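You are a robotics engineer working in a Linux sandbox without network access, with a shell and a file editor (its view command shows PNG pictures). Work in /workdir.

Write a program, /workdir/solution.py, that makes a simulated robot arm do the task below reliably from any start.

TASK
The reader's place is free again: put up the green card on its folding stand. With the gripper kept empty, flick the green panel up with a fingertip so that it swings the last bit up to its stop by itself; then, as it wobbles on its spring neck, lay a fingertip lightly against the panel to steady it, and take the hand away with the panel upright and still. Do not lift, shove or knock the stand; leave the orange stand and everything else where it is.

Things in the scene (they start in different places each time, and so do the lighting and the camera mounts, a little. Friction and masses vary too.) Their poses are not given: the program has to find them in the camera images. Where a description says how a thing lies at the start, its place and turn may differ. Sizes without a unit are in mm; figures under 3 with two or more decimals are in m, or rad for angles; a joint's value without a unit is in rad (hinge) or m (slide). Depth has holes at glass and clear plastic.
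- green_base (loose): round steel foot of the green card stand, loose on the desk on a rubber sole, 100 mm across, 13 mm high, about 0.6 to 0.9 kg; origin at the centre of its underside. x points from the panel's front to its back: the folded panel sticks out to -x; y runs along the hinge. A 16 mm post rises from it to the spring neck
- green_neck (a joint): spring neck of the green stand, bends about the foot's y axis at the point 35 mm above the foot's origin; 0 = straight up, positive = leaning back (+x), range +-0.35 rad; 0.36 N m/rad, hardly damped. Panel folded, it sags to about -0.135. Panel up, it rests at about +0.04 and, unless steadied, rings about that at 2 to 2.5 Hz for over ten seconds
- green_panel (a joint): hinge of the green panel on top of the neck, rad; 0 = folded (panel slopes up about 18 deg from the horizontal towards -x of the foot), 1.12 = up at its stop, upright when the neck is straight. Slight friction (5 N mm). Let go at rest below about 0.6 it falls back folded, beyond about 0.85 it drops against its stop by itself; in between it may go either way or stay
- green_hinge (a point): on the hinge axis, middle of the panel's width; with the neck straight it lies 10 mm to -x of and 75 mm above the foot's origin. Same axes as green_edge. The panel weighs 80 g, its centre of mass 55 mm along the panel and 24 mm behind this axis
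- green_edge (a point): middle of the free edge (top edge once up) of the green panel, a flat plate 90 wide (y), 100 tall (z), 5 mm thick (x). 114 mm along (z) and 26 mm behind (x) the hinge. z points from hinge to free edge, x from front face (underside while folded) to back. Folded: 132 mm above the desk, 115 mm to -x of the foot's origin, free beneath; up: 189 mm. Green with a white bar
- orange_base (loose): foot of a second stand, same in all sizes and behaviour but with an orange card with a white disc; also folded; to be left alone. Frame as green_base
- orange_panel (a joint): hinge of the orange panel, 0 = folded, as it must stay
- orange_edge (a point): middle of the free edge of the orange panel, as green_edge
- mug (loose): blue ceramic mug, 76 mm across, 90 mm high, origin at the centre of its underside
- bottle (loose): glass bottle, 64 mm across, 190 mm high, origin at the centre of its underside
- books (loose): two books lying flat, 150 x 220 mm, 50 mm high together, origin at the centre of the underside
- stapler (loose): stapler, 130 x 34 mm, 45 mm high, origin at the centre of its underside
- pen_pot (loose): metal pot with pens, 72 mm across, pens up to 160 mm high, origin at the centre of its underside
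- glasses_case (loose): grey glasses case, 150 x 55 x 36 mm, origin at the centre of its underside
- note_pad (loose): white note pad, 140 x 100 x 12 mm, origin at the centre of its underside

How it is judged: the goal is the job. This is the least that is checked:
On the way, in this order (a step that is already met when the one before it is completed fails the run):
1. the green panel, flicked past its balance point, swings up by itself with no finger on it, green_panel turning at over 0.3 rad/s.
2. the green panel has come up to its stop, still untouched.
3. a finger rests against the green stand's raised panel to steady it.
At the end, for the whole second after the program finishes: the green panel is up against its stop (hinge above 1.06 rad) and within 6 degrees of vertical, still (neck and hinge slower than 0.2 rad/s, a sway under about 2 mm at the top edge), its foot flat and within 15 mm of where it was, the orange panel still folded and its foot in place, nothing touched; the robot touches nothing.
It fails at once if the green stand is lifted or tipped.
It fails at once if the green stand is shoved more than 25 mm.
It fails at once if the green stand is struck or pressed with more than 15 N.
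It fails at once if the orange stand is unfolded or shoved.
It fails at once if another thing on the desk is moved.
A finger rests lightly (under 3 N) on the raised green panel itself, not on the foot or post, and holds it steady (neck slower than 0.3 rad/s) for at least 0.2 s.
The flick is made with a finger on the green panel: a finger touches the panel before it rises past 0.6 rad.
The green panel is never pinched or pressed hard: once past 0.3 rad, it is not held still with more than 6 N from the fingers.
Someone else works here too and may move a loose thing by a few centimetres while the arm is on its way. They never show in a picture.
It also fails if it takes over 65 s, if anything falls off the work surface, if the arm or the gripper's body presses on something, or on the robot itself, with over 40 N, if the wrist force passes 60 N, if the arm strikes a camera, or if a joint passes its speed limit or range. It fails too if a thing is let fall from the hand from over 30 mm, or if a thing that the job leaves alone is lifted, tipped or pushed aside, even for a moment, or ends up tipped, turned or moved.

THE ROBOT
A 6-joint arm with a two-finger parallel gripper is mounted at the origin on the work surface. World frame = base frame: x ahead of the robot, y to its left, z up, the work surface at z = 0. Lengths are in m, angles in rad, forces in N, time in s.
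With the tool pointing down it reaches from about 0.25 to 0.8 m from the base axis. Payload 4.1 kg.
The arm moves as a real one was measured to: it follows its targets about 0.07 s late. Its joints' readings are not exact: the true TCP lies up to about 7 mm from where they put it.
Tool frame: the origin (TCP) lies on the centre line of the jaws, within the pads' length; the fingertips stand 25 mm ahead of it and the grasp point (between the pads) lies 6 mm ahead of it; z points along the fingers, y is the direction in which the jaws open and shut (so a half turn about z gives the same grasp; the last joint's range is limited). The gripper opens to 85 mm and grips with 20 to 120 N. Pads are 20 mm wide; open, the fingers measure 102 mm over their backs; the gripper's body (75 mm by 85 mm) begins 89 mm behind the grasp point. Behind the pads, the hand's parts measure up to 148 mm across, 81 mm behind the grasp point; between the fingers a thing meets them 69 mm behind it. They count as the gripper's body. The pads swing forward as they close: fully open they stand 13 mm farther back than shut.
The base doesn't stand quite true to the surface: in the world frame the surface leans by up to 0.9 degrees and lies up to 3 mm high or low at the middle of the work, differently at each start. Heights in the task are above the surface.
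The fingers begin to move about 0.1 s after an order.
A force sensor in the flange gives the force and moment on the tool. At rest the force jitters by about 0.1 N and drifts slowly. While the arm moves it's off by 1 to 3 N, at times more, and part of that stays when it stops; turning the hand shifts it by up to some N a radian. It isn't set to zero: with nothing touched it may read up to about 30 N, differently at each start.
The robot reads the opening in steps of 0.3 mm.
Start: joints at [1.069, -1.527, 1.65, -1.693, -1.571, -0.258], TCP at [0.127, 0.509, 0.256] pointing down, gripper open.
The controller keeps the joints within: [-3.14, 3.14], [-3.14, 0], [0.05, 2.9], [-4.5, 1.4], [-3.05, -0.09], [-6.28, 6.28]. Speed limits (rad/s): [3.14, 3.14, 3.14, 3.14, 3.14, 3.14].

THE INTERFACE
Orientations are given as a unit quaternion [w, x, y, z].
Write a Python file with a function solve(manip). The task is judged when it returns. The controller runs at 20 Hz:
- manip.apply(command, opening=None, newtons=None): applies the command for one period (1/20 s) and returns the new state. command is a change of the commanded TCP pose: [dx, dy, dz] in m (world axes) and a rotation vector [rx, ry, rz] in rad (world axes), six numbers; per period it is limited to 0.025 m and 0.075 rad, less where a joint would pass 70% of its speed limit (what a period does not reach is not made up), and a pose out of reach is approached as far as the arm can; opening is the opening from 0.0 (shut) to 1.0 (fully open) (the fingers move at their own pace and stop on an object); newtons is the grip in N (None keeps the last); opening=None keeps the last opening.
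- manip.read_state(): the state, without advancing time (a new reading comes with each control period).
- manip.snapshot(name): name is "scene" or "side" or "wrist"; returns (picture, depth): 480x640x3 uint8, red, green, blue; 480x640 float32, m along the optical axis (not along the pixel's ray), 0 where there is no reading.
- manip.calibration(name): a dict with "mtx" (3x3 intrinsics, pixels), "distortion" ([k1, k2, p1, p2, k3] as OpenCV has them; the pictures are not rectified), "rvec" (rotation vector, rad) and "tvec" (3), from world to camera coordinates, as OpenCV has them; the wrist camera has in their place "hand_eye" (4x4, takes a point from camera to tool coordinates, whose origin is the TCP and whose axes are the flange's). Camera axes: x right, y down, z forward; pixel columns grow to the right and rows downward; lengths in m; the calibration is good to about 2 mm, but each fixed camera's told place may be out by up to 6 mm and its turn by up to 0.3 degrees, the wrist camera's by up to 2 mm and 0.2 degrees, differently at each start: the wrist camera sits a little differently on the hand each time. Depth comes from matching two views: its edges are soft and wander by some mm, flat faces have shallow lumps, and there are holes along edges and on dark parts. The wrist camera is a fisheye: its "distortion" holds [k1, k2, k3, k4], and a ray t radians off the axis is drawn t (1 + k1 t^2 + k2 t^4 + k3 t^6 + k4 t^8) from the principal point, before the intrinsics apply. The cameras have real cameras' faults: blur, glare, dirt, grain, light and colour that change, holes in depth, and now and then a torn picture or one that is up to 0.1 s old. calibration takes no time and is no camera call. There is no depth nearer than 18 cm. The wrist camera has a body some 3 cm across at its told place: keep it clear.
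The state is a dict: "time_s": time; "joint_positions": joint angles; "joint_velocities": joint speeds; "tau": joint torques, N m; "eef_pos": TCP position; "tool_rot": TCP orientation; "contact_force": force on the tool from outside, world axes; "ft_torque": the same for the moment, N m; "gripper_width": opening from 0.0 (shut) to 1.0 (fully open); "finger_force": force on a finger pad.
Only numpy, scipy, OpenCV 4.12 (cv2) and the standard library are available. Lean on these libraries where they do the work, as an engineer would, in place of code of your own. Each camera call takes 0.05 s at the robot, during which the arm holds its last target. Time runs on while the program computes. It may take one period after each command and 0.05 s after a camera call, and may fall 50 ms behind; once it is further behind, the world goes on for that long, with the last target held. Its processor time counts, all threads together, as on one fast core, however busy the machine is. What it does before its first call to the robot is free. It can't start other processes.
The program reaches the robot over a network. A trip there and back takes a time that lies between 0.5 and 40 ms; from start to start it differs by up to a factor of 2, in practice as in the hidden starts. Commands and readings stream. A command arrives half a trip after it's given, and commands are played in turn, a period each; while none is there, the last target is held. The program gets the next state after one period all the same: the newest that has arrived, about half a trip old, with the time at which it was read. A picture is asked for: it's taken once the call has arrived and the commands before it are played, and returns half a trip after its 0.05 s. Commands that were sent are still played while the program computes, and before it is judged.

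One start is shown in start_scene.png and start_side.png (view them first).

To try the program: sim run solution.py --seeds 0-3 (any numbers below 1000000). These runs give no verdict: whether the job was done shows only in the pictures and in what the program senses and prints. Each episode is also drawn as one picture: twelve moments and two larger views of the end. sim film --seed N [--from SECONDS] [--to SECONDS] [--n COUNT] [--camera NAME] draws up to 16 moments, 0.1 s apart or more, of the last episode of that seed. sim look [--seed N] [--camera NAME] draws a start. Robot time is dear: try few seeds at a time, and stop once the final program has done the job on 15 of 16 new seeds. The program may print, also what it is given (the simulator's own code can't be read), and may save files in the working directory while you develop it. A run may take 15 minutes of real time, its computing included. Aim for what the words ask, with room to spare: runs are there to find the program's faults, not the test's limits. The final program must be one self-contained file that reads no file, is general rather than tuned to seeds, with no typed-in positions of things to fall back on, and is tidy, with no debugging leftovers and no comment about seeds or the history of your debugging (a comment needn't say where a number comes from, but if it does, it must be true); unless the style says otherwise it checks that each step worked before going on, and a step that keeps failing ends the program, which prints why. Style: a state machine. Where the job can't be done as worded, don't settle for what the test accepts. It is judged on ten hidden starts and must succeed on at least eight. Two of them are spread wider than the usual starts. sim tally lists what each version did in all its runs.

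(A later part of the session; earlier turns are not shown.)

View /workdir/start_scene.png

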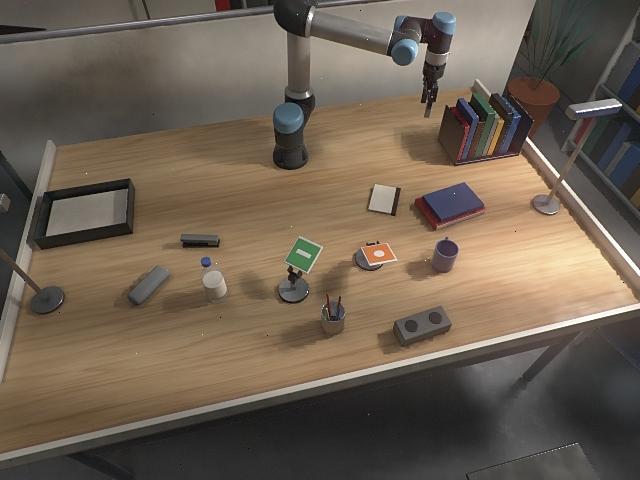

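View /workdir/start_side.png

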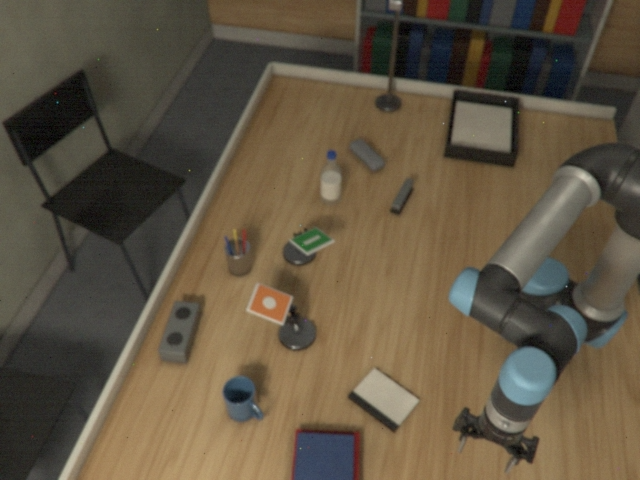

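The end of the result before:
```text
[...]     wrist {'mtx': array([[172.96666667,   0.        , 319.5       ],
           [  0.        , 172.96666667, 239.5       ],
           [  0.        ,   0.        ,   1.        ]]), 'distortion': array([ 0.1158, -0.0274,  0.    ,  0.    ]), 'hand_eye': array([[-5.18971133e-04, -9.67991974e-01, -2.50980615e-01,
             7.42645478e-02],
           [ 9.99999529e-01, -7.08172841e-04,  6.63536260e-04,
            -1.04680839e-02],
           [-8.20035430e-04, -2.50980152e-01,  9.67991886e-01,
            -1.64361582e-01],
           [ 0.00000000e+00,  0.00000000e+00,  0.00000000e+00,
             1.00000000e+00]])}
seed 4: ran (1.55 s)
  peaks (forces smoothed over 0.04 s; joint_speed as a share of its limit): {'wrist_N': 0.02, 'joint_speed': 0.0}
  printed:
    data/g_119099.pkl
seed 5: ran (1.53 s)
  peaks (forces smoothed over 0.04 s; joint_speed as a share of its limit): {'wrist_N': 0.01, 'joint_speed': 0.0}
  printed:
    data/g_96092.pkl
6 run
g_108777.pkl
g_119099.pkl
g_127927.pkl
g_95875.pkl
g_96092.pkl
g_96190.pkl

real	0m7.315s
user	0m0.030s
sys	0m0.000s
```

```bash
cd /workdir; cat > an.py <<'E'
import pickle,cv2,numpy as np
from scipy.spatial.transform import Rotation as R
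names=['108777','127927','96190','95875','119099','96092']
def cloud(dep,cal):
    v,u=np.mgrid[:480,:640]
    n=cv2.undistortPoints(np.stack([u,v],-1).reshape(-1,1,2).astype(np.float32),cal['mtx'],cal['distortion']).reshape(480,640,2)
    P=np.dstack([n*dep[...,None],dep])
    Rm=cv2.Rodrigues(cal['rvec'])[0]
    return (P-cal['tvec'])@Rm, -Rm.T@cal['tvec']
out=[]
for n in names:
    d=pickle.load(open(f'data/g_{n}.pkl','rb'))
    row=[]
    for c in('scene','side'):
        (im,dep),cal=d[c]
        P,C=cloud(dep,cal)
        ok=dep>0
        hsv=cv2.cvtColor(im,cv2.COLOR_RGB2HSV)
        g=ok&(hsv[...,0]>40)&(hsv[...,0]<90)&(hsv[...,1]>70)&(P[...,2]>0.07)&(P[...,2]<.16)&(P[...,0]>.25)&(P[...,0]<.9)&(abs(P[...,1])<.5)
        print(n,c,C.round(2),g.sum(),np.median(P[g],0).round(3),np.median(hsv[g],0))
        H=np.zeros((300,400,3),np.uint8);Z=H.copy()
        p=P[ok];col=im[ok];o=np.argsort(p[:,2]);p=p[o];col=col[o]
        i=((p[:,0]-.1)/.003).astype(int);j=((p[:,1]+.6)/.003).astype(int)
        k=(i>=0)&(i<300)&(j>=0)&(j<400)
        H[i[k],j[k]]=col[k][:,::-1]
        Z[i[k],j[k]]=cv2.applyColorMap(np.clip(p[k,2]/.22*255,0,255).astype(np.uint8),cv2.COLORMAP_JET)[:,0]
        row+=[H,Z]
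    out.append(np.hstack(row))
cv2.imwrite('m.png',np.vstack(out))
def fk(q,d,a):
    al=[np.pi/2,0,0,np.pi/2,-np.pi/2,0];T=np.eye(4)
    for i in range(6):
        c,s=np.cos(q[i]),np.sin(q[i]);ca,sa=np.cos(al[i]),np.sin(al[i])
        T=T@np.array([[c,-s*ca,s*sa,a[i]*c],[s,c*ca,-c*sa,a[i]*s],[0,sa,ca,d[i]],[0,0,0,1]])
    return T
q=d['state']['joint_positions']
print(fk(q,[.1625,0,0,.1333,.0997,.0996],[0,-.425,-.3922,0,0,0]).round(4))
print(fk(q,[.089159,0,0,.10915,.09465,.0823],[0,-.425,-.39225,0,0,0]).round(4))
print(d['state']['eef_pos'],R.from_quat(d['state']['tool_rot'],scalar_first=True).as_matrix())
E
python3 an.py
```

View /workdir/m.png

```text
108777 scene [ 1.4  -0.19  1.24] 267 [0.531 0.263 0.127] [ 58. 101. 127.]
108777 side [0.34 1.02 1.37] 715 [0.529 0.267 0.116] [ 58. 110. 130.]
127927 scene [ 1.42 -0.2   1.19] 383 [ 0.461 -0.159  0.118] [ 62. 117. 107.]
127927 side [0.35 1.04 1.37] 596 [ 0.452 -0.155  0.119] [ 61. 107. 141.]
96190 scene [ 1.42 -0.18  1.23] 389 [0.638 0.161 0.121] [ 50. 106. 136.]
96190 side [0.33 1.03 1.4 ] 685 [0.644 0.17  0.123] [ 62. 108. 130.]
95875 scene [ 1.4  -0.19  1.24] 213 [ 0.511 -0.177  0.107] [ 44. 121.  99.]
95875 side [0.3  1.05 1.35] 323 [ 0.504 -0.163  0.123] [ 52. 129.  88.]
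119099 scene [ 1.43 -0.16  1.22] 374 [0.665 0.051 0.13 ] [ 57. 103. 142.]
119099 side [0.36 1.02 1.39] 601 [0.665 0.054 0.116] [ 47. 123. 109.]
96092 scene [ 1.41 -0.21  1.23] 387 [ 0.621 -0.251  0.115] [ 59. 116. 102.]
96092 side [0.32 1.02 1.39] 450 [ 0.621 -0.236  0.116] [ 60. 104. 163.]
[[-9.704e-01  2.414e-01  0.000e+00 -1.273e-01]
 [ 2.414e-01  9.704e-01  1.000e-04 -5.091e-01]
 [-0.000e+00  1.000e-04 -1.000e+00  4.396e-01]
 [ 0.000e+00  0.000e+00  0.000e+00  1.000e+00]]
[[-9.704e-01  2.414e-01  0.000e+00 -1.461e-01]
 [ 2.414e-01  9.704e-01  1.000e-04 -4.931e-01]
 [-0.000e+00  1.000e-04 -1.000e+00  3.835e-01]
 [ 0.000e+00  0.000e+00  0.000e+00  1.000e+00]]
[0.12671922 0.5094685  0.25616201] [[ 2.41357366e-01  9.70436304e-01 -4.59433957e-05]
 [ 9.70436302e-01 -2.41357368e-01 -6.64148618e-05]
 [-7.55401701e-05 -2.85554229e-05 -9.99999997e-01]]
```

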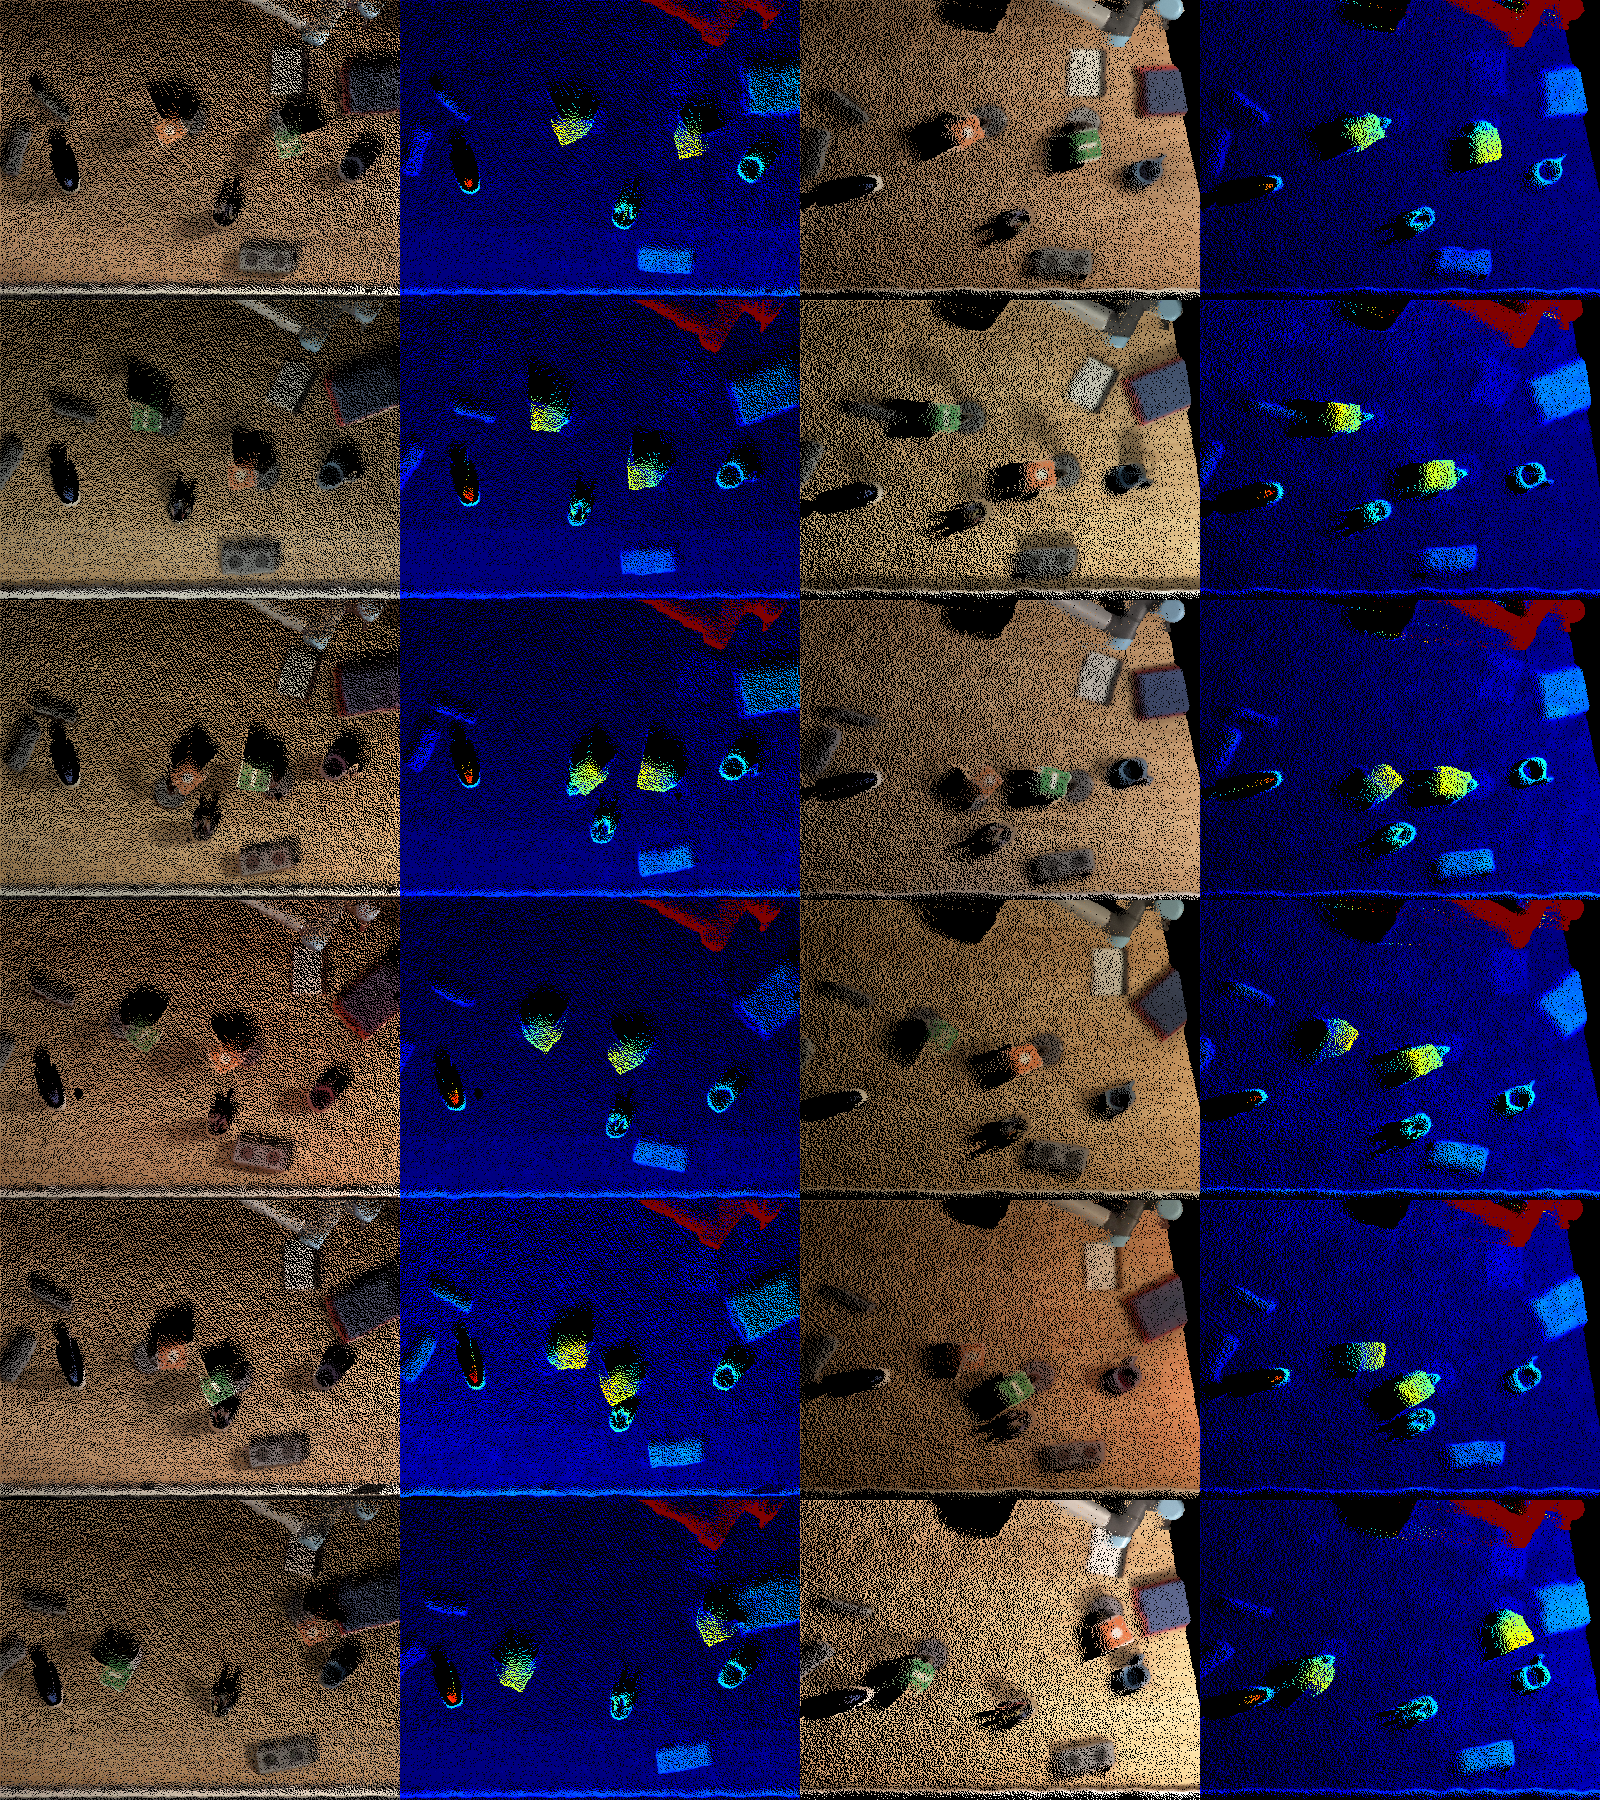

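```bash
cd /workdir; cat > grab2.py <<'E'
import pickle, numpy as np, cv2
from scipy.spatial.transform import Rotation as R
def cloud(dep,cal):
    v,u=np.mgrid[:480:2,:640:2]
    n=cv2.undistortPoints(np.stack([u,v],-1).reshape(-1,1,2).astype(np.float32),cal['mtx'],cal['distortion']).reshape(240,320,2)
    dep=dep[::2,::2]
    P=np.dstack([n*dep[...,None],dep])
    return (P-cal['tvec'])@cv2.Rodrigues(cal['rvec'])[0]
def solve(m):
    s=m.read_state(); cur=[s['eef_pos'].copy(),R.from_quat(s['tool_rot'],scalar_first=True)]
    log=[]
    def go(p,r,T):
        p0,r0=cur; n=int(T*20); rv=(r*r0.inv()).as_rotvec(); a0=0
        for k in range(1,n+1):
            a=.5-.5*np.cos(np.pi*k/n); s=m.apply(np.r_[(p-p0)*(a-a0),rv*(a-a0)],opening=0.); a0=a
            log.append((p0+(p-p0)*a,s))
        cur[:]=[p,r]
        for k in range(8): s=m.apply(np.zeros(6)); log.append((p,s))
        print(np.round((s['eef_pos']-p)*1e3,2))
    d={}
    for c in('scene','side'): d[c]=(m.snapshot(c),m.calibration(c))
    (im,dep),cal=d['scene']; P=cloud(dep,cal); hsv=cv2.cvtColor(im[::2,::2].copy(),cv2.COLOR_RGB2HSV)
    g=(dep[::2,::2]>0)&(hsv[...,0]>40)&(hsv[...,0]<90)&(hsv[...,1]>70)&(P[...,2]>0.07)&(P[...,2]<.16)&(P[...,0]>.25)&(P[...,0]<.9)&(abs(P[...,1])<.5)
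    c=np.median(P[g],0)
    go(cur[0]+[0,0,.06],cur[1],.6)
    r=R.from_matrix([[1,0,0],[0,-1,0],[0,0,-1]])
    d['w']=[];d['cal']=m.calibration('wrist');d['c']=c
    for off,T in(([-.06,0,.28],3),([-.06,0,.24],.7)):
        go(np.r_[c[:2],0]+off,r,T)
        d['w'].append((m.snapshot('wrist'),m.read_state()))
    d['log']=log
    pickle.dump(d,open('data/w_%d.pkl'%int(abs(d['scene'][1]['tvec'][0])*1e6),'wb'))
E
sim run grab2.py --seeds 2-4; python3 -c "
import pickle,glob,cv2,numpy as np
o=[]
for f in sorted(glob.glob('data/w_*')):
    d=pickle.load(open(f,'rb'))
    (a,da),_=d['w'][0];(b,db),_=d['w'][1]
    o.append(np.hstack([a[...,::-1],cv2.applyColorMap(np.clip(da/.6*255,0,255).astype(np.uint8),cv2.COLORMAP_JET),cv2.resize(b[120:280,213:426,::-1],(640,480),interpolation=cv2.INTER_CUBIC)]))
cv2.imwrite('m.png',np.vstack(o))"
```

View /workdir/m.png

```text
seed 2: ran (7.05 s)
  peaks (forces smoothed over 0.04 s; joint_speed as a share of its limit): {'wrist_N': 1.04, 'joint_speed': 0.19}
  printed:
    [0.01 0.   0.01]
    [ 0.01 -0.   -0.  ]
    [ 0.   -0.    0.01]
seed 3: ran (7.03 s)
  peaks (forces smoothed over 0.04 s; joint_speed as a share of its limit): {'wrist_N': 1.04, 'joint_speed': 0.4}
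  printed:
    [ 0.   -0.01 -0.  ]
    [ 0.01 -0.01  0.  ]
    [ 0.01 -0.    0.  ]
seed 4: ran (7.06 s)
  peaks (forces smoothed over 0.04 s; joint_speed as a share of its limit): {'wrist_N': 1.04, 'joint_speed': 0.24}
  printed:
    [0.01 0.   0.01]
    [0. 0. 0.]
    [0.   0.01 0.01]
seed 2 drawn, picture: /workdir/pics/film_9_2.png
seed 3 drawn, picture: /workdir/pics/film_9_3.png
seed 4 drawn, picture: /workdir/pics/film_9_4.png
3 run
```

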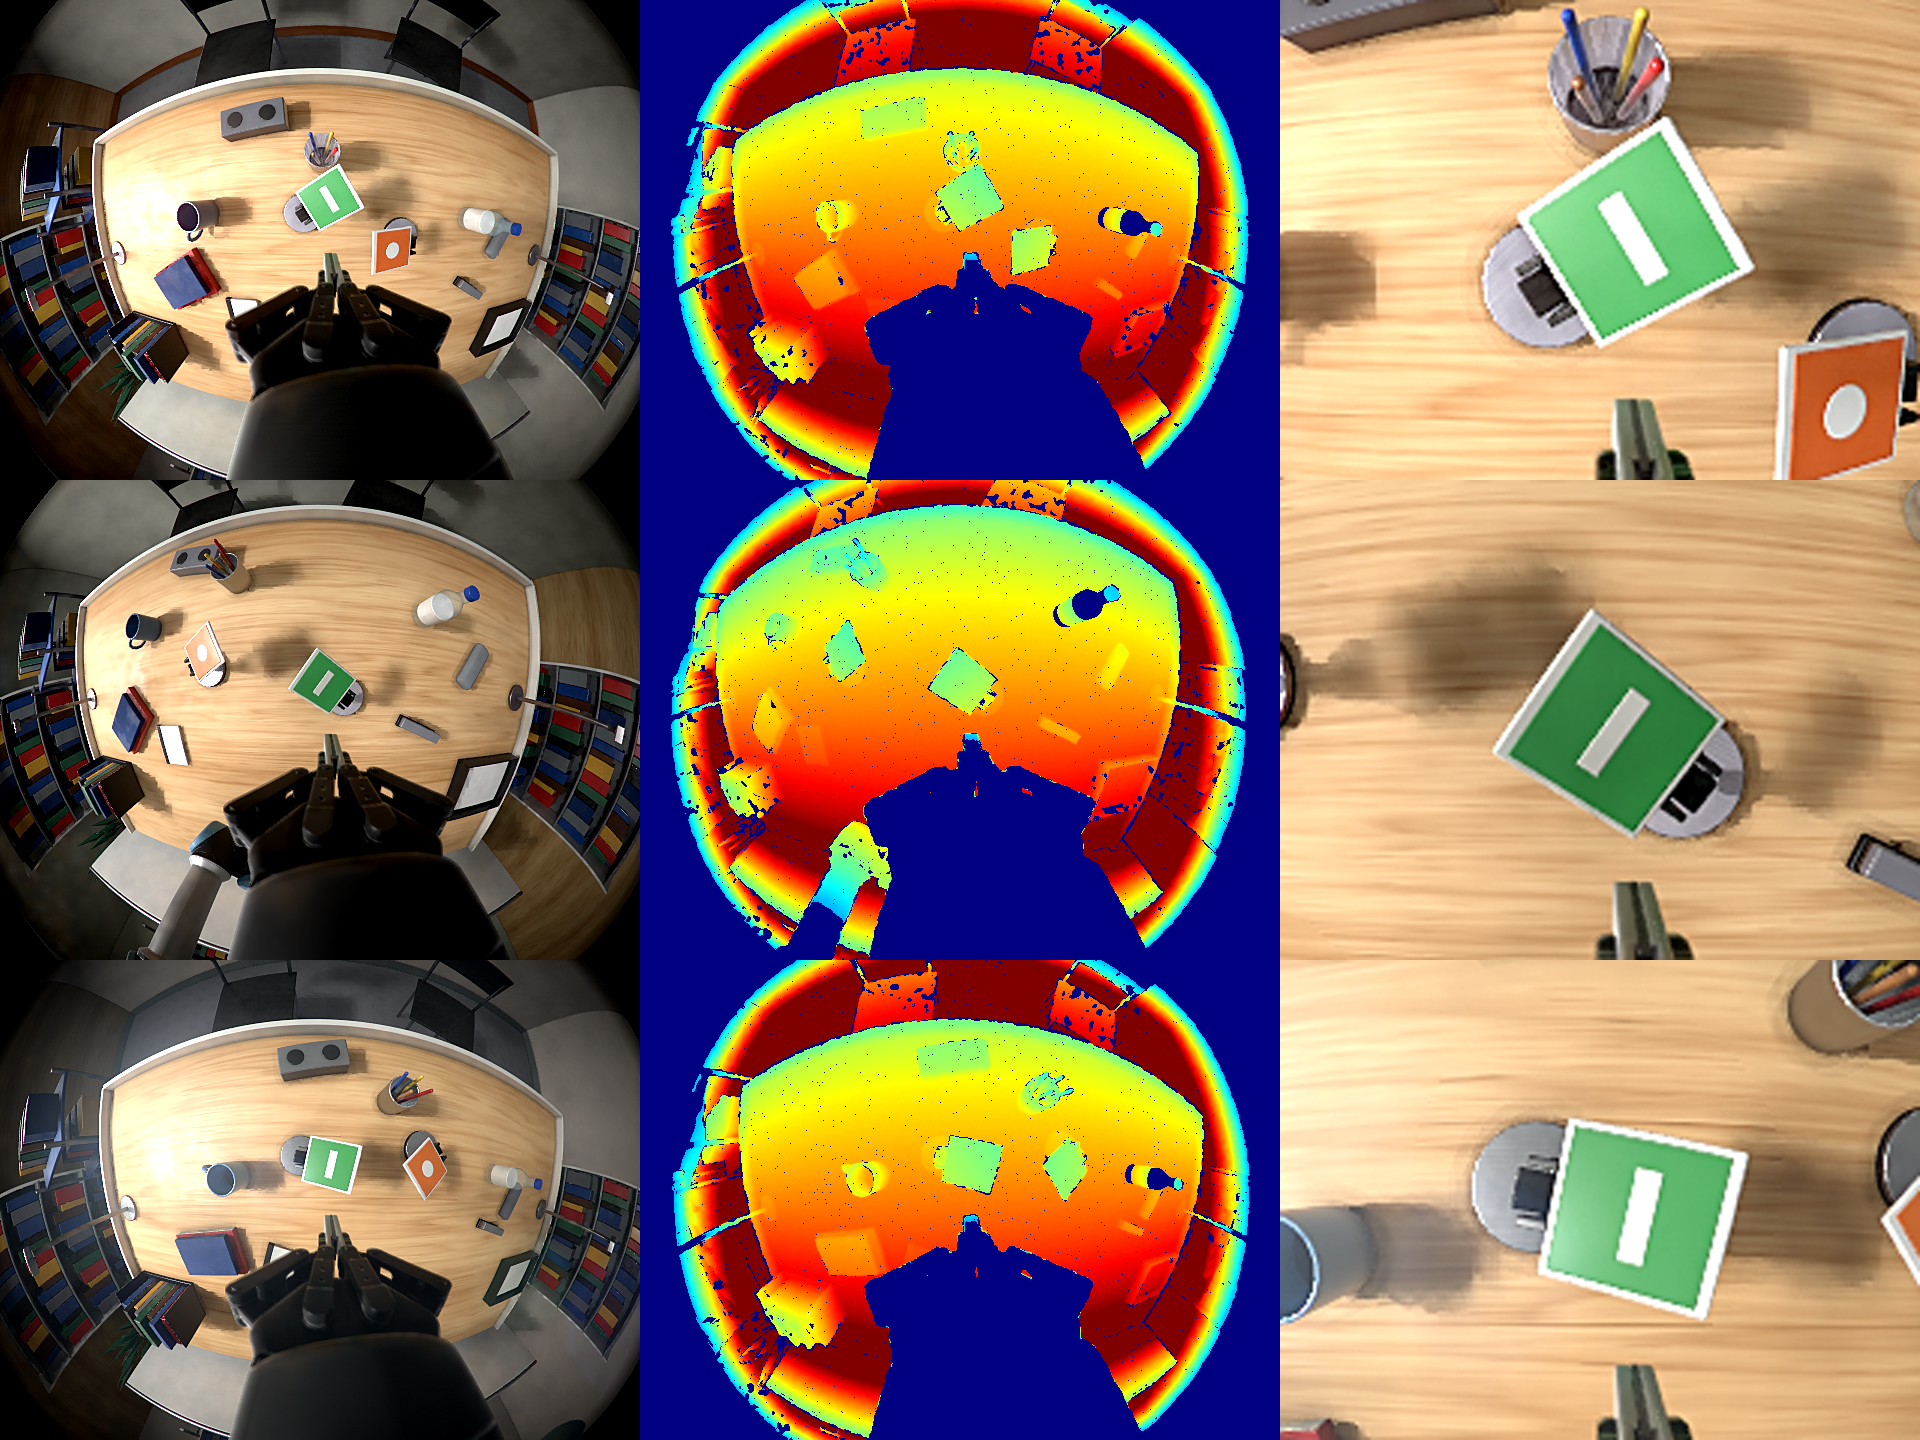

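```bash
cd /workdir; cat > an2.py <<'E'
import pickle,glob,cv2,numpy as np
from scipy.spatial.transform import Rotation as R
def rays(uv,cal):
    K=cal['mtx'];k=cal['distortion']
    m=(uv-K[:2,2])/np.diag(K)[:2];r=np.linalg.norm(m,axis=-1)+1e-9
    t=np.linspace(0,1.7,500);td=t*(1+k[0]*t**2+k[1]*t**4)
    th=np.interp(r,td,t)
    return np.concatenate([m/r[...,None]*np.sin(th)[...,None],np.cos(th)[...,None]],-1)
o=[]
for f in sorted(glob.glob('data/w_*')):
    d=pickle.load(open(f,'rb'));cal=d['cal'];print(f,d['c'],cal['hand_eye'][:3,3])
    for (im,dep),s in d['w']:
        T=np.eye(4);T[:3,:3]=R.from_quat(s['tool_rot'],scalar_first=True).as_matrix();T[:3,3]=s['eef_pos'];Tt=T.copy();T=T@cal['hand_eye']
        v,u=np.mgrid[:480,:640];r=rays(np.dstack([u,v]).astype(float),cal)
        P=(r/r[...,2:]*dep[...,None])@T[:3,:3].T+T[:3,3]
        hsv=cv2.cvtColor(im,cv2.COLOR_RGB2HSV)
        g=(hsv[...,0]>40)&(hsv[...,0]<90)&(hsv[...,1]>60)
        n,l,st,_=cv2.connectedComponentsWithStats(g.astype(np.uint8));k=1+np.argmax(st[1:,4]);g=l==k
        p=P[(cv2.erode(g.astype(np.uint8),np.ones((5,5)))>0)&(dep>0)];c=p.mean(0);_,S,V=np.linalg.svd(p-c,full_matrices=False);n=V[2]*np.sign(V[2,2])
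        print(' slope',np.degrees(np.arccos(n[2])).round(1),'yaw',np.degrees(np.arctan2(n[1],n[0])).round(1),'rms',(S[2]/len(p)**.5*1e3).round(2),np.median(hsv[g],0))
        w=r[g]@T[:3,:3].T;q=T[:3,3]+w*((c-T[:3,3])@n/(w@n))[:,None]
        y=np.cross([0,0,1],n);y/=np.linalg.norm(y);x=np.cross(y,n)
        rc=cv2.minAreaRect(np.c_[(q-c)@x,(q-c)@y].astype(np.float32)*1000);print(' ',np.round(rc[1],1),round(rc[2],1),(c+x*rc[0][0]/1e3+y*rc[0][1]/1e3).round(4))
        k=(dep>0)&(abs(P[...,2])<.01)&(np.linalg.norm(P[...,:2]-c[:2],axis=-1)<.25);pp=P[k]
        print('  desk',np.linalg.lstsq(np.c_[pp[:,:2]-c[:2],np.ones(len(pp))],pp[:,2],rcond=None)[0].round(4))
        pt=(P[dep>0]-Tt[:3,3])@Tt[:3,:3];k=np.linalg.norm(pt,axis=1)<.04;print('  tip',np.percentile(pt[k],[2,50,98],axis=0).round(4).tolist())
    H=np.zeros((300,400,3),np.uint8);ok=(dep>0)&(r[...,2]>.3)
    p=P[ok];p=p[np.argsort(p[:,2])];i=((p[:,0]-c[0]+.3)/.002).astype(int);j=((p[:,1]-c[1]+.4)/.002).astype(int);k=(i>=0)&(i<300)&(j>=0)&(j<400)
    H[i[k],j[k]]=cv2.applyColorMap(np.clip(p[k,2]/.22*255,0,255).astype(np.uint8),cv2.COLORMAP_JET)[:,0];o.append(H)
cv2.imwrite('m.png',cv2.resize(np.hstack(o),None,fx=1.5,fy=1.5,interpolation=0))
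for p,s in d['log'][:22]: print(s['time_s'],(p[2]*1e3).round(1),(s['eef_pos'][2]*1e3).round(1),s['contact_force'].round(2))
E
python3 an2.py
```

View /workdir/m.png

```text
data/w_119099.pkl [0.66475636 0.0514589  0.1303924 ] [ 0.0742616  -0.0104683  -0.16436009]
 slope 18.0 yaw 119.5 rms 0.78 [ 65. 121. 209.]
  [86.7 80.8] 2.1 [0.6715 0.0468 0.1234]
  desk [-0.0064 -0.0038  0.0026]
  tip [[-0.0046, -0.0054, 0.0051], [0.0089, 0.0009, 0.0138], [0.0099, 0.0137, 0.0313]]
 slope 17.9 yaw 119.8 rms 0.72 [ 65. 121. 206.]
  [86.8 80.9] 1.7 [0.6716 0.0469 0.1235]
  desk [-0.0062 -0.0037  0.0026]
  tip [[-0.0173, -0.012, 0.0023], [0.0088, 0.0011, 0.0142], [0.01, 0.024, 0.0321]]
data/w_95875.pkl [ 0.50729047 -0.17814849  0.10568615] [ 0.07426455 -0.01046808 -0.16436158]
 slope 18.3 yaw -127.2 rms 0.76 [ 66. 164. 124.]
  [87.2 81.4] 1.3 [ 0.5063 -0.1767  0.1214]
  desk [0.0154 0.0018 0.0006]
  tip [[-0.0082, -0.0048, 0.0029], [0.009, 0.0026, 0.0126], [0.0099, 0.0152, 0.0325]]
 slope 18.6 yaw -127.5 rms 0.68 [ 66. 164. 123.]
  [87.3 81.2] 1.6 [ 0.5064 -0.1767  0.1214]
  desk [0.0153 0.0019 0.0006]
  tip [[-0.0066, -0.0054, 0.0043], [0.0093, 0.0011, 0.0132], [0.0101, 0.0135, 0.031]]
data/w_96190.pkl [0.63916776 0.1581237  0.12138212] [ 0.074268   -0.01046466 -0.16435702]
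 slope 17.6 yaw 78.6 rms 0.76 [ 65. 115. 189.]
  [80.7 86.9] 89.0 [0.6382 0.1508 0.1253]
  desk [0.0061 0.0078 0.0047]
  tip [[-0.0128, -0.007, 0.0042], [0.007, 0.0009, 0.0127], [0.0079, 0.0202, 0.0294]]
 slope 17.5 yaw 78.6 rms 0.71 [ 65. 116. 186.]
  [80.8 86.9] 89.0 [0.6383 0.1509 0.1253]
  desk [0.006  0.0078 0.0047]
  tip [[-0.0209, -0.0052, 0.0015], [0.0072, 0.001, 0.0134], [0.0081, 0.0086, 0.0317]]
0.1667 257.2 256.2 [ -0.47  -3.34 -14.67]
0.2167 260.2 256.9 [ -0.43  -3.24 -15.05]
0.2667 264.9 259.0 [ -0.19  -4.17 -15.98]
0.3167 271.2 262.9 [ -0.52  -3.48 -16.52]
0.3667 278.4 268.5 [ -0.93  -3.94 -15.98]
0.4167 286.2 275.2 [ -0.31  -3.59 -16.47]
0.4667 293.9 282.8 [  0.42  -3.5  -15.71]
0.5167 301.2 290.5 [ -0.66  -4.43 -15.31]
0.5667 307.4 298.0 [ -0.25  -3.12 -14.39]
0.6167 312.1 304.6 [ -0.15  -3.05 -14.52]
0.6667 315.1 310.0 [ -0.18  -2.96 -14.25]
0.7167 316.2 313.8 [ -0.06  -3.59 -13.66]
0.7667 316.2 315.7 [ -0.37  -4.32 -14.33]
0.8167 316.2 316.2 [ -0.19  -3.66 -14.27]
0.8667 316.2 316.2 [ -0.37  -4.16 -14.78]
0.9167 316.2 316.2 [ -0.49  -4.42 -15.03]
0.9667 316.2 316.2 [ -0.56  -3.83 -14.73]
1.0167 316.2 316.2 [ -0.1   -3.96 -14.65]
1.0667 316.2 316.2 [ -0.28  -4.02 -14.69]
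1.1167 316.2 316.2 [ -0.18  -4.02 -14.71]
1.1667 316.1 316.2 [ -0.57  -4.04 -14.51]
1.2167 316.1 316.1 [ -0.93  -3.63 -14.63]
```

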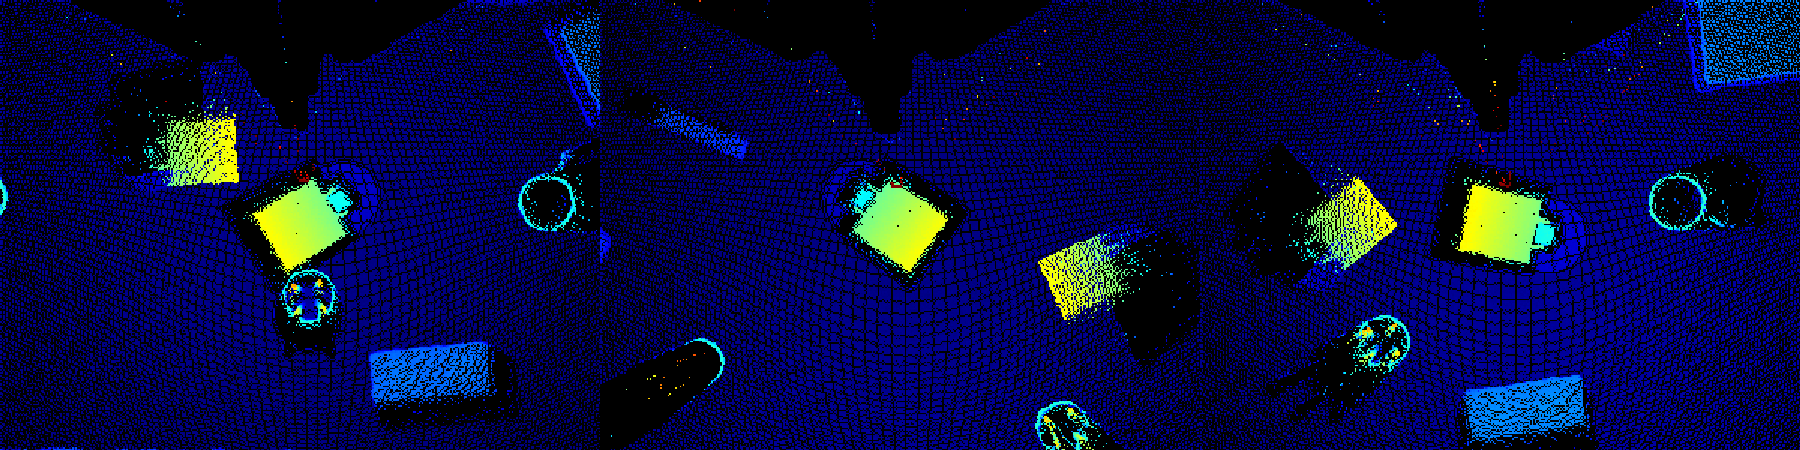

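```bash
cd /workdir; cat > model.py <<'E'
import numpy as np, math, itertools
from multiprocessing import Pool
def rot(a,x,z): c,s=math.cos(a),math.sin(a); return (c*x+s*z,-s*x+c*z)
def pt(n,q,x,z):
    h=rot(n,-.01,.04);p=rot(n+q-1.12,x,z);return np.array([h[0]+p[0],.035+h[1]+p[1]])
def corner(n,q,al,L):
    a=max(0,0); phi=n+q-1.12; t=min(al,-phi)
    return pt(n,q,.0235,.114)+L*np.array([math.sin(t),-math.cos(t)])
def path(al,qe,v,L=.013):
    # s = neck+hinge
    f=lambda s: corner(min(s,0),max(s,0),al,L)
    ss=list(np.linspace(-.2,0.05,16))
    T=2*(qe-.05)/v; N=round(T/.05)
    ss+=list(.05+(qe-.05)*(np.arange(1,N+1)/N)**2) if MODE==0 else list(.05+(qe-.05)*prof(qe-.05,v))
    P=[f(s) for s in ss];P+=[P[-1]]; P+=[P[-1]+np.array([-.004*k,0]) for k in range(1,6)]
    return np.array(P)
def prof(D,v):
    w=[v*.05*k/4 for k in (1,2,3)]
    while sum(w)<D-v*.025: w.append(v*.05)
    return np.cumsum(w)/sum(w)
MODE=1
def sim(a):
    al,qe,v,mu,ex,ez,In=a
    P=path(al,qe,v)+[ex,ez]; dt=1e-4; m=.08;Ic=m*.1**2/12*1.2
    ts=np.arange(0,len(P)*.05+1.2,dt); X=np.c_[[np.interp(ts,np.arange(len(P))*.05,P[:,i]) for i in(0,1)]].T
    from scipy.ndimage import uniform_filter1d as U
    X=U(X,500,axis=0,mode='nearest');V=np.gradient(X,dt,axis=0)
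    n,ph,dn,dp=-.135,-1.255,0,0; u=(math.sin(al),-math.cos(al)); nf=(math.cos(al),math.sin(al)); last=None;tup=None;Fm=0;ns=[];qmin=9;t85=None
    for i in range(len(ts)):
        hx,hz=rot(n,-.01,.04);cx,cz=rot(ph,.024,.055);q=ph-n+1.12;dq=dp-dn
        tx,tz=X[i];Q1=Q2=0
        ex_,ez_=rot(ph,.0235,.114);Ex,Ez=hx+ex_,.035+hz+ez_
        cs=[];d=-((Ex-tx)*nf[0]+(Ez-tz)*nf[1]);l=-((Ex-tx)*u[0]+(Ez-tz)*u[1])
        if 0<d<.005 and l>0: cs.append((d,nf,ex_,ez_))
        lx,lz=rot(-ph,tx-hx,tz-.035-hz)
        if .0235<lx<.0285 and lz<.114: cs.append((lx-.0235,rot(ph,1,0),tx-hx,tz-.035-hz))
        for d,N,rx,rz in cs:
            vx=dn*hz+dp*rz-V[i,0];vz=-dn*hx-dp*rx-V[i,1]
            fn=max(0,3000*d-15*(vx*N[0]+vz*N[1]));vt=-vx*N[1]+vz*N[0];ft=-max(-mu*fn,min(mu*fn,150*vt))
            fx,fz=fn*N[0]-ft*N[1],fn*N[1]+ft*N[0];Q1+=hz*fx-hx*fz;Q2+=rz*fx-rx*fz
            if fn>0:last=(ts[i],q,dq);Fm=max(Fm,fn)
        tq=-max(-.005,min(.005,.5*dq))
        if q<0:tq+=max(0,-10*q-.1*dq)
        if q>1.12:tq-=max(0,10*(q-1.12)+.1*dq)
        cr=hx*cz-hz*cx
        Q1+=-.36*n-tq+m*9.81*hx-3e-4*dn;Q2+=tq+m*9.81*cx
        A=In+m*.0017;B=m*(hx*cx+hz*cz);C=Ic+m*.0036
        Q1-=m*cr*dp*dp;Q2+=m*cr*dn*dn
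        D=A*C-B*B;dn+=dt*(C*Q1-B*Q2)/D;dp+=dt*(A*Q2-B*Q1)/D;n+=dt*dn;ph+=dt*dp
        if q>.85 and t85 is None:t85=ts[i]
        if q>1.06 and tup is None:tup=ts[i];vu=dq
        if tup and ts[i]>tup+.1: ns.append(n);qmin=min(qmin,q)
    if tup is None: return a,'FAIL q=%.2f'%q,last
    return a,'rel q %.2f v %.1f free %.2f t85 %.2f vup %.1f amp %.3f qmin %.2f F %.1f'%(last[1],last[2],tup-last[0],tup-t85,vu,np.ptp(ns)/2,qmin,Fm)
if __name__=='__main__':
    J=[(.45,qe,v,1.,e,0,In) for In in(1e-4,5e-4) for v in(1.5,2.2,3) for qe in(.75,.82,.9) for e in(-.004,.004)]
    J+=[(al,.84,2.2,mu,e,-e,3e-4) for al in(0,.2,.6) for mu in(.4,1.3) for e in(-.004,.004)]
    for r in Pool(4).map(sim,J):print(*r)
E
python3 model.py
cat > an3.py <<'E'
exec(open('an2.py').read().split("        k=(dep>0)&(abs")[0].replace("o=[]","o=[];out=[]")+'''
        cc=c+x*rc[0][0]/1e3+y*rc[0][1]/1e3
        a,b=np.mgrid[-300:300,-300:300]*.00025;W=cc+a[...,None]*x+b[...,None]*y;C=(W-T[:3,3])@T[:3,:3]
        uv=cv2.fisheye.projectPoints(C.reshape(-1,1,3),np.zeros(3),np.zeros(3),cal['mtx'],cal['distortion'])[0].reshape(600,600,2).astype(np.float32)
        I=cv2.remap(im,uv,None,cv2.INTER_CUBIC)[...,::-1].copy();cv2.rectangle(I,(120,100),(480,500),(0,0,255));out.append(I)
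cv2.imwrite('m.png',np.hstack(out[1::2]))''')
E
python3 an3.py >/dev/null
```

View /workdir/m.png

```text
(0.45, 0.75, 1.5, 1.0, -0.004, 0, 0.0001) FAIL q=0.79 (np.float64(1.2765), np.float64(0.6883185942384551), np.float64(2.0730621509646636))
(0.45, 0.75, 1.5, 1.0, 0.004, 0, 0.0001) rel q 0.75 v 1.4 free 0.17 t85 0.11 vup 3.2 amp 0.119 qmin 1.12 F 0.6
(0.45, 0.82, 1.5, 1.0, -0.004, 0, 0.0001) rel q 0.76 v 1.0 free 0.18 t85 0.11 vup 3.1 amp 0.117 qmin 1.12 F 0.8
(0.45, 0.82, 1.5, 1.0, 0.004, 0, 0.0001) rel q 0.82 v 1.9 free 0.12 t85 0.10 vup 3.1 amp 0.120 qmin 1.12 F 0.6
(0.45, 0.9, 1.5, 1.0, -0.004, 0, 0.0001) rel q 0.80 v 1.5 free 0.12 t85 0.10 vup 2.8 amp 0.121 qmin 1.12 F 0.8
(0.45, 0.9, 1.5, 1.0, 0.004, 0, 0.0001) rel q 0.82 v 1.9 free 0.12 t85 0.10 vup 3.1 amp 0.120 qmin 1.12 F 0.6
(0.45, 0.75, 2.2, 1.0, -0.004, 0, 0.0001) rel q 0.69 v 1.9 free 0.23 t85 0.12 vup 3.7 amp 0.116 qmin 1.12 F 0.8
(0.45, 0.75, 2.2, 1.0, 0.004, 0, 0.0001) rel q 0.73 v 2.2 free 0.13 t85 0.08 vup 3.1 amp 0.130 qmin 1.11 F 0.6
(0.45, 0.82, 2.2, 1.0, -0.004, 0, 0.0001) rel q 0.75 v 2.1 free 0.12 t85 0.06 vup 3.6 amp 0.134 qmin 1.10 F 0.8
(0.45, 0.82, 2.2, 1.0, 0.004, 0, 0.0001) rel q 0.77 v 2.3 free 0.09 t85 0.06 vup 3.5 amp 0.136 qmin 1.09 F 0.6
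(0.45, 0.9, 2.2, 1.0, -0.004, 0, 0.0001) rel q 0.79 v 1.6 free 0.08 t85 0.06 vup 3.5 amp 0.136 qmin 1.09 F 0.8
(0.45, 0.9, 2.2, 1.0, 0.004, 0, 0.0001) rel q 0.80 v 2.6 free 0.09 t85 0.07 vup 3.2 amp 0.134 qmin 1.10 F 0.6
(0.45, 0.75, 3, 1.0, -0.004, 0, 0.0001) rel q 0.60 v 2.7 free 0.16 t85 0.09 vup 4.4 amp 0.125 qmin 1.12 F 0.8
(0.45, 0.75, 3, 1.0, 0.004, 0, 0.0001) rel q 0.70 v 4.3 free 0.10 t85 0.06 vup 4.3 amp 0.145 qmin 1.05 F 0.7
(0.45, 0.82, 3, 1.0, -0.004, 0, 0.0001) rel q 0.72 v 4.3 free 0.12 t85 0.08 vup 4.6 amp 0.129 qmin 1.12 F 0.8
(0.45, 0.82, 3, 1.0, 0.004, 0, 0.0001) rel q 0.79 v 2.8 free 0.08 t85 0.06 vup 4.4 amp 0.139 qmin 1.08 F 0.6
(0.45, 0.9, 3, 1.0, -0.004, 0, 0.0001) rel q 0.81 v 4.5 free 0.08 t85 0.07 vup 3.9 amp 0.141 qmin 1.07 F 0.8
(0.45, 0.9, 3, 1.0, 0.004, 0, 0.0001) rel q 0.81 v 3.5 free 0.07 t85 0.06 vup 4.4 amp 0.145 qmin 1.05 F 0.7
(0.45, 0.75, 1.5, 1.0, -0.004, 0, 0.0005) rel q 0.66 v 1.9 free 0.86 t85 0.19 vup 2.7 amp 0.097 qmin 1.12 F 0.8
(0.45, 0.75, 1.5, 1.0, 0.004, 0, 0.0005) rel q 0.76 v 1.5 free 0.17 t85 0.10 vup 3.1 amp 0.102 qmin 1.12 F 0.6
(0.45, 0.82, 1.5, 1.0, -0.004, 0, 0.0005) rel q 0.76 v 2.3 free 0.19 t85 0.14 vup 3.2 amp 0.096 qmin 1.12 F 0.8
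(0.45, 0.82, 1.5, 1.0, 0.004, 0, 0.0005) rel q 0.82 v 1.4 free 0.11 t85 0.09 vup 3.3 amp 0.103 qmin 1.12 F 0.6
(0.45, 0.9, 1.5, 1.0, -0.004, 0, 0.0005) rel q 0.85 v 1.8 free 0.12 t85 0.12 vup 2.9 amp 0.105 qmin 1.12 F 0.8
(0.45, 0.9, 1.5, 1.0, 0.004, 0, 0.0005) rel q 0.82 v 1.4 free 0.11 t85 0.09 vup 3.3 amp 0.103 qmin 1.12 F 0.6
(0.45, 0.75, 2.2, 1.0, -0.004, 0, 0.0005) rel q 0.69 v 1.2 free 0.21 t85 0.08 vup 2.6 amp 0.120 qmin 1.12 F 0.8
(0.45, 0.75, 2.2, 1.0, 0.004, 0, 0.0005) rel q 0.73 v 2.5 free 0.13 t85 0.07 vup 3.3 amp 0.115 qmin 1.12 F 0.6
(0.45, 0.82, 2.2, 1.0, -0.004, 0, 0.0005) rel q 0.75 v 1.4 free 0.13 t85 0.06 vup 4.7 amp 0.092 qmin 1.12 F 0.8
(0.45, 0.82, 2.2, 1.0, 0.004, 0, 0.0005) rel q 0.77 v 2.7 free 0.09 t85 0.06 vup 3.8 amp 0.116 qmin 1.12 F 0.6
(0.45, 0.9, 2.2, 1.0, -0.004, 0, 0.0005) rel q 0.79 v 1.5 free 0.09 t85 0.06 vup 4.7 amp 0.095 qmin 1.12 F 0.8
(0.45, 0.9, 2.2, 1.0, 0.004, 0, 0.0005) rel q 0.81 v 2.7 free 0.08 t85 0.07 vup 3.6 amp 0.116 qmin 1.12 F 0.6
(0.45, 0.75, 3, 1.0, -0.004, 0, 0.0005) rel q 0.68 v 4.1 free 0.18 t85 0.10 vup 4.6 amp 0.086 qmin 1.12 F 0.8
(0.45, 0.75, 3, 1.0, 0.004, 0, 0.0005) rel q 0.70 v 3.2 free 0.10 t85 0.05 vup 4.8 amp 0.118 qmin 1.12 F 0.6
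(0.45, 0.82, 3, 1.0, -0.004, 0, 0.0005) rel q 0.77 v 2.6 free 0.13 t85 0.09 vup 4.5 amp 0.101 qmin 1.12 F 0.8
(0.45, 0.82, 3, 1.0, 0.004, 0, 0.0005) rel q 0.70 v 3.0 free 0.11 t85 0.06 vup 4.5 amp 0.115 qmin 1.12 F 0.6
(0.45, 0.9, 3, 1.0, -0.004, 0, 0.0005) rel q 0.85 v 2.6 free 0.09 t85 0.09 vup 3.8 amp 0.130 qmin 1.12 F 0.8
(0.45, 0.9, 3, 1.0, 0.004, 0, 0.0005) rel q 0.71 v 3.2 free 0.10 t85 0.05 vup 4.8 amp 0.118 qmin 1.12 F 0.6
(0, 0.84, 2.2, 0.4, -0.004, 0.004, 0.0003) rel q 0.73 v 3.5 free 0.12 t85 0.09 vup 1.8 amp 0.133 qmin 1.12 F 0.8
(0, 0.84, 2.2, 0.4, 0.004, -0.004, 0.0003) rel q 0.83 v 2.1 free 0.09 t85 0.08 vup 3.6 amp 0.117 qmin 1.12 F 0.4
(0, 0.84, 2.2, 1.3, -0.004, 0.004, 0.0003) rel q 0.87 v -0.1 free 0.12 t85 0.14 vup 6.9 amp 0.104 qmin 1.12 F 1.4
(0, 0.84, 2.2, 1.3, 0.004, -0.004, 0.0003) rel q 0.83 v 2.0 free 0.09 t85 0.08 vup 3.7 amp 0.116 qmin 1.12 F 0.4
(0.2, 0.84, 2.2, 0.4, -0.004, 0.004, 0.0003) rel q 0.77 v 3.2 free 0.12 t85 0.10 vup 2.8 amp 0.121 qmin 1.12 F 0.7
(0.2, 0.84, 2.2, 0.4, 0.004, -0.004, 0.0003) rel q 0.83 v 2.4 free 0.09 t85 0.08 vup 3.3 amp 0.121 qmin 1.12 F 0.5
(0.2, 0.84, 2.2, 1.3, -0.004, 0.004, 0.0003) rel q 0.72 v 0.9 free 0.10 t85 0.04 vup 4.7 amp 0.123 qmin 1.12 F 0.7
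(0.2, 0.84, 2.2, 1.3, 0.004, -0.004, 0.0003) rel q 0.83 v 2.3 free 0.09 t85 0.08 vup 3.4 amp 0.120 qmin 1.12 F 0.5
(0.6, 0.84, 2.2, 0.4, -0.004, 0.004, 0.0003) rel q 0.78 v 2.3 free 0.12 t85 0.09 vup 3.4 amp 0.116 qmin 1.12 F 0.8
(0.6, 0.84, 2.2, 0.4, 0.004, -0.004, 0.0003) rel q 0.82 v 2.6 free 0.08 t85 0.07 vup 3.4 amp 0.124 qmin 1.12 F 0.7
(0.6, 0.84, 2.2, 1.3, -0.004, 0.004, 0.0003) rel q 0.75 v 2.3 free 0.11 t85 0.07 vup 2.9 amp 0.125 qmin 1.12 F 0.8
(0.6, 0.84, 2.2, 1.3, 0.004, -0.004, 0.0003) rel q 0.81 v 2.2 free 0.08 t85 0.07 vup 3.8 amp 0.120 qmin 1.12 F 0.7
```

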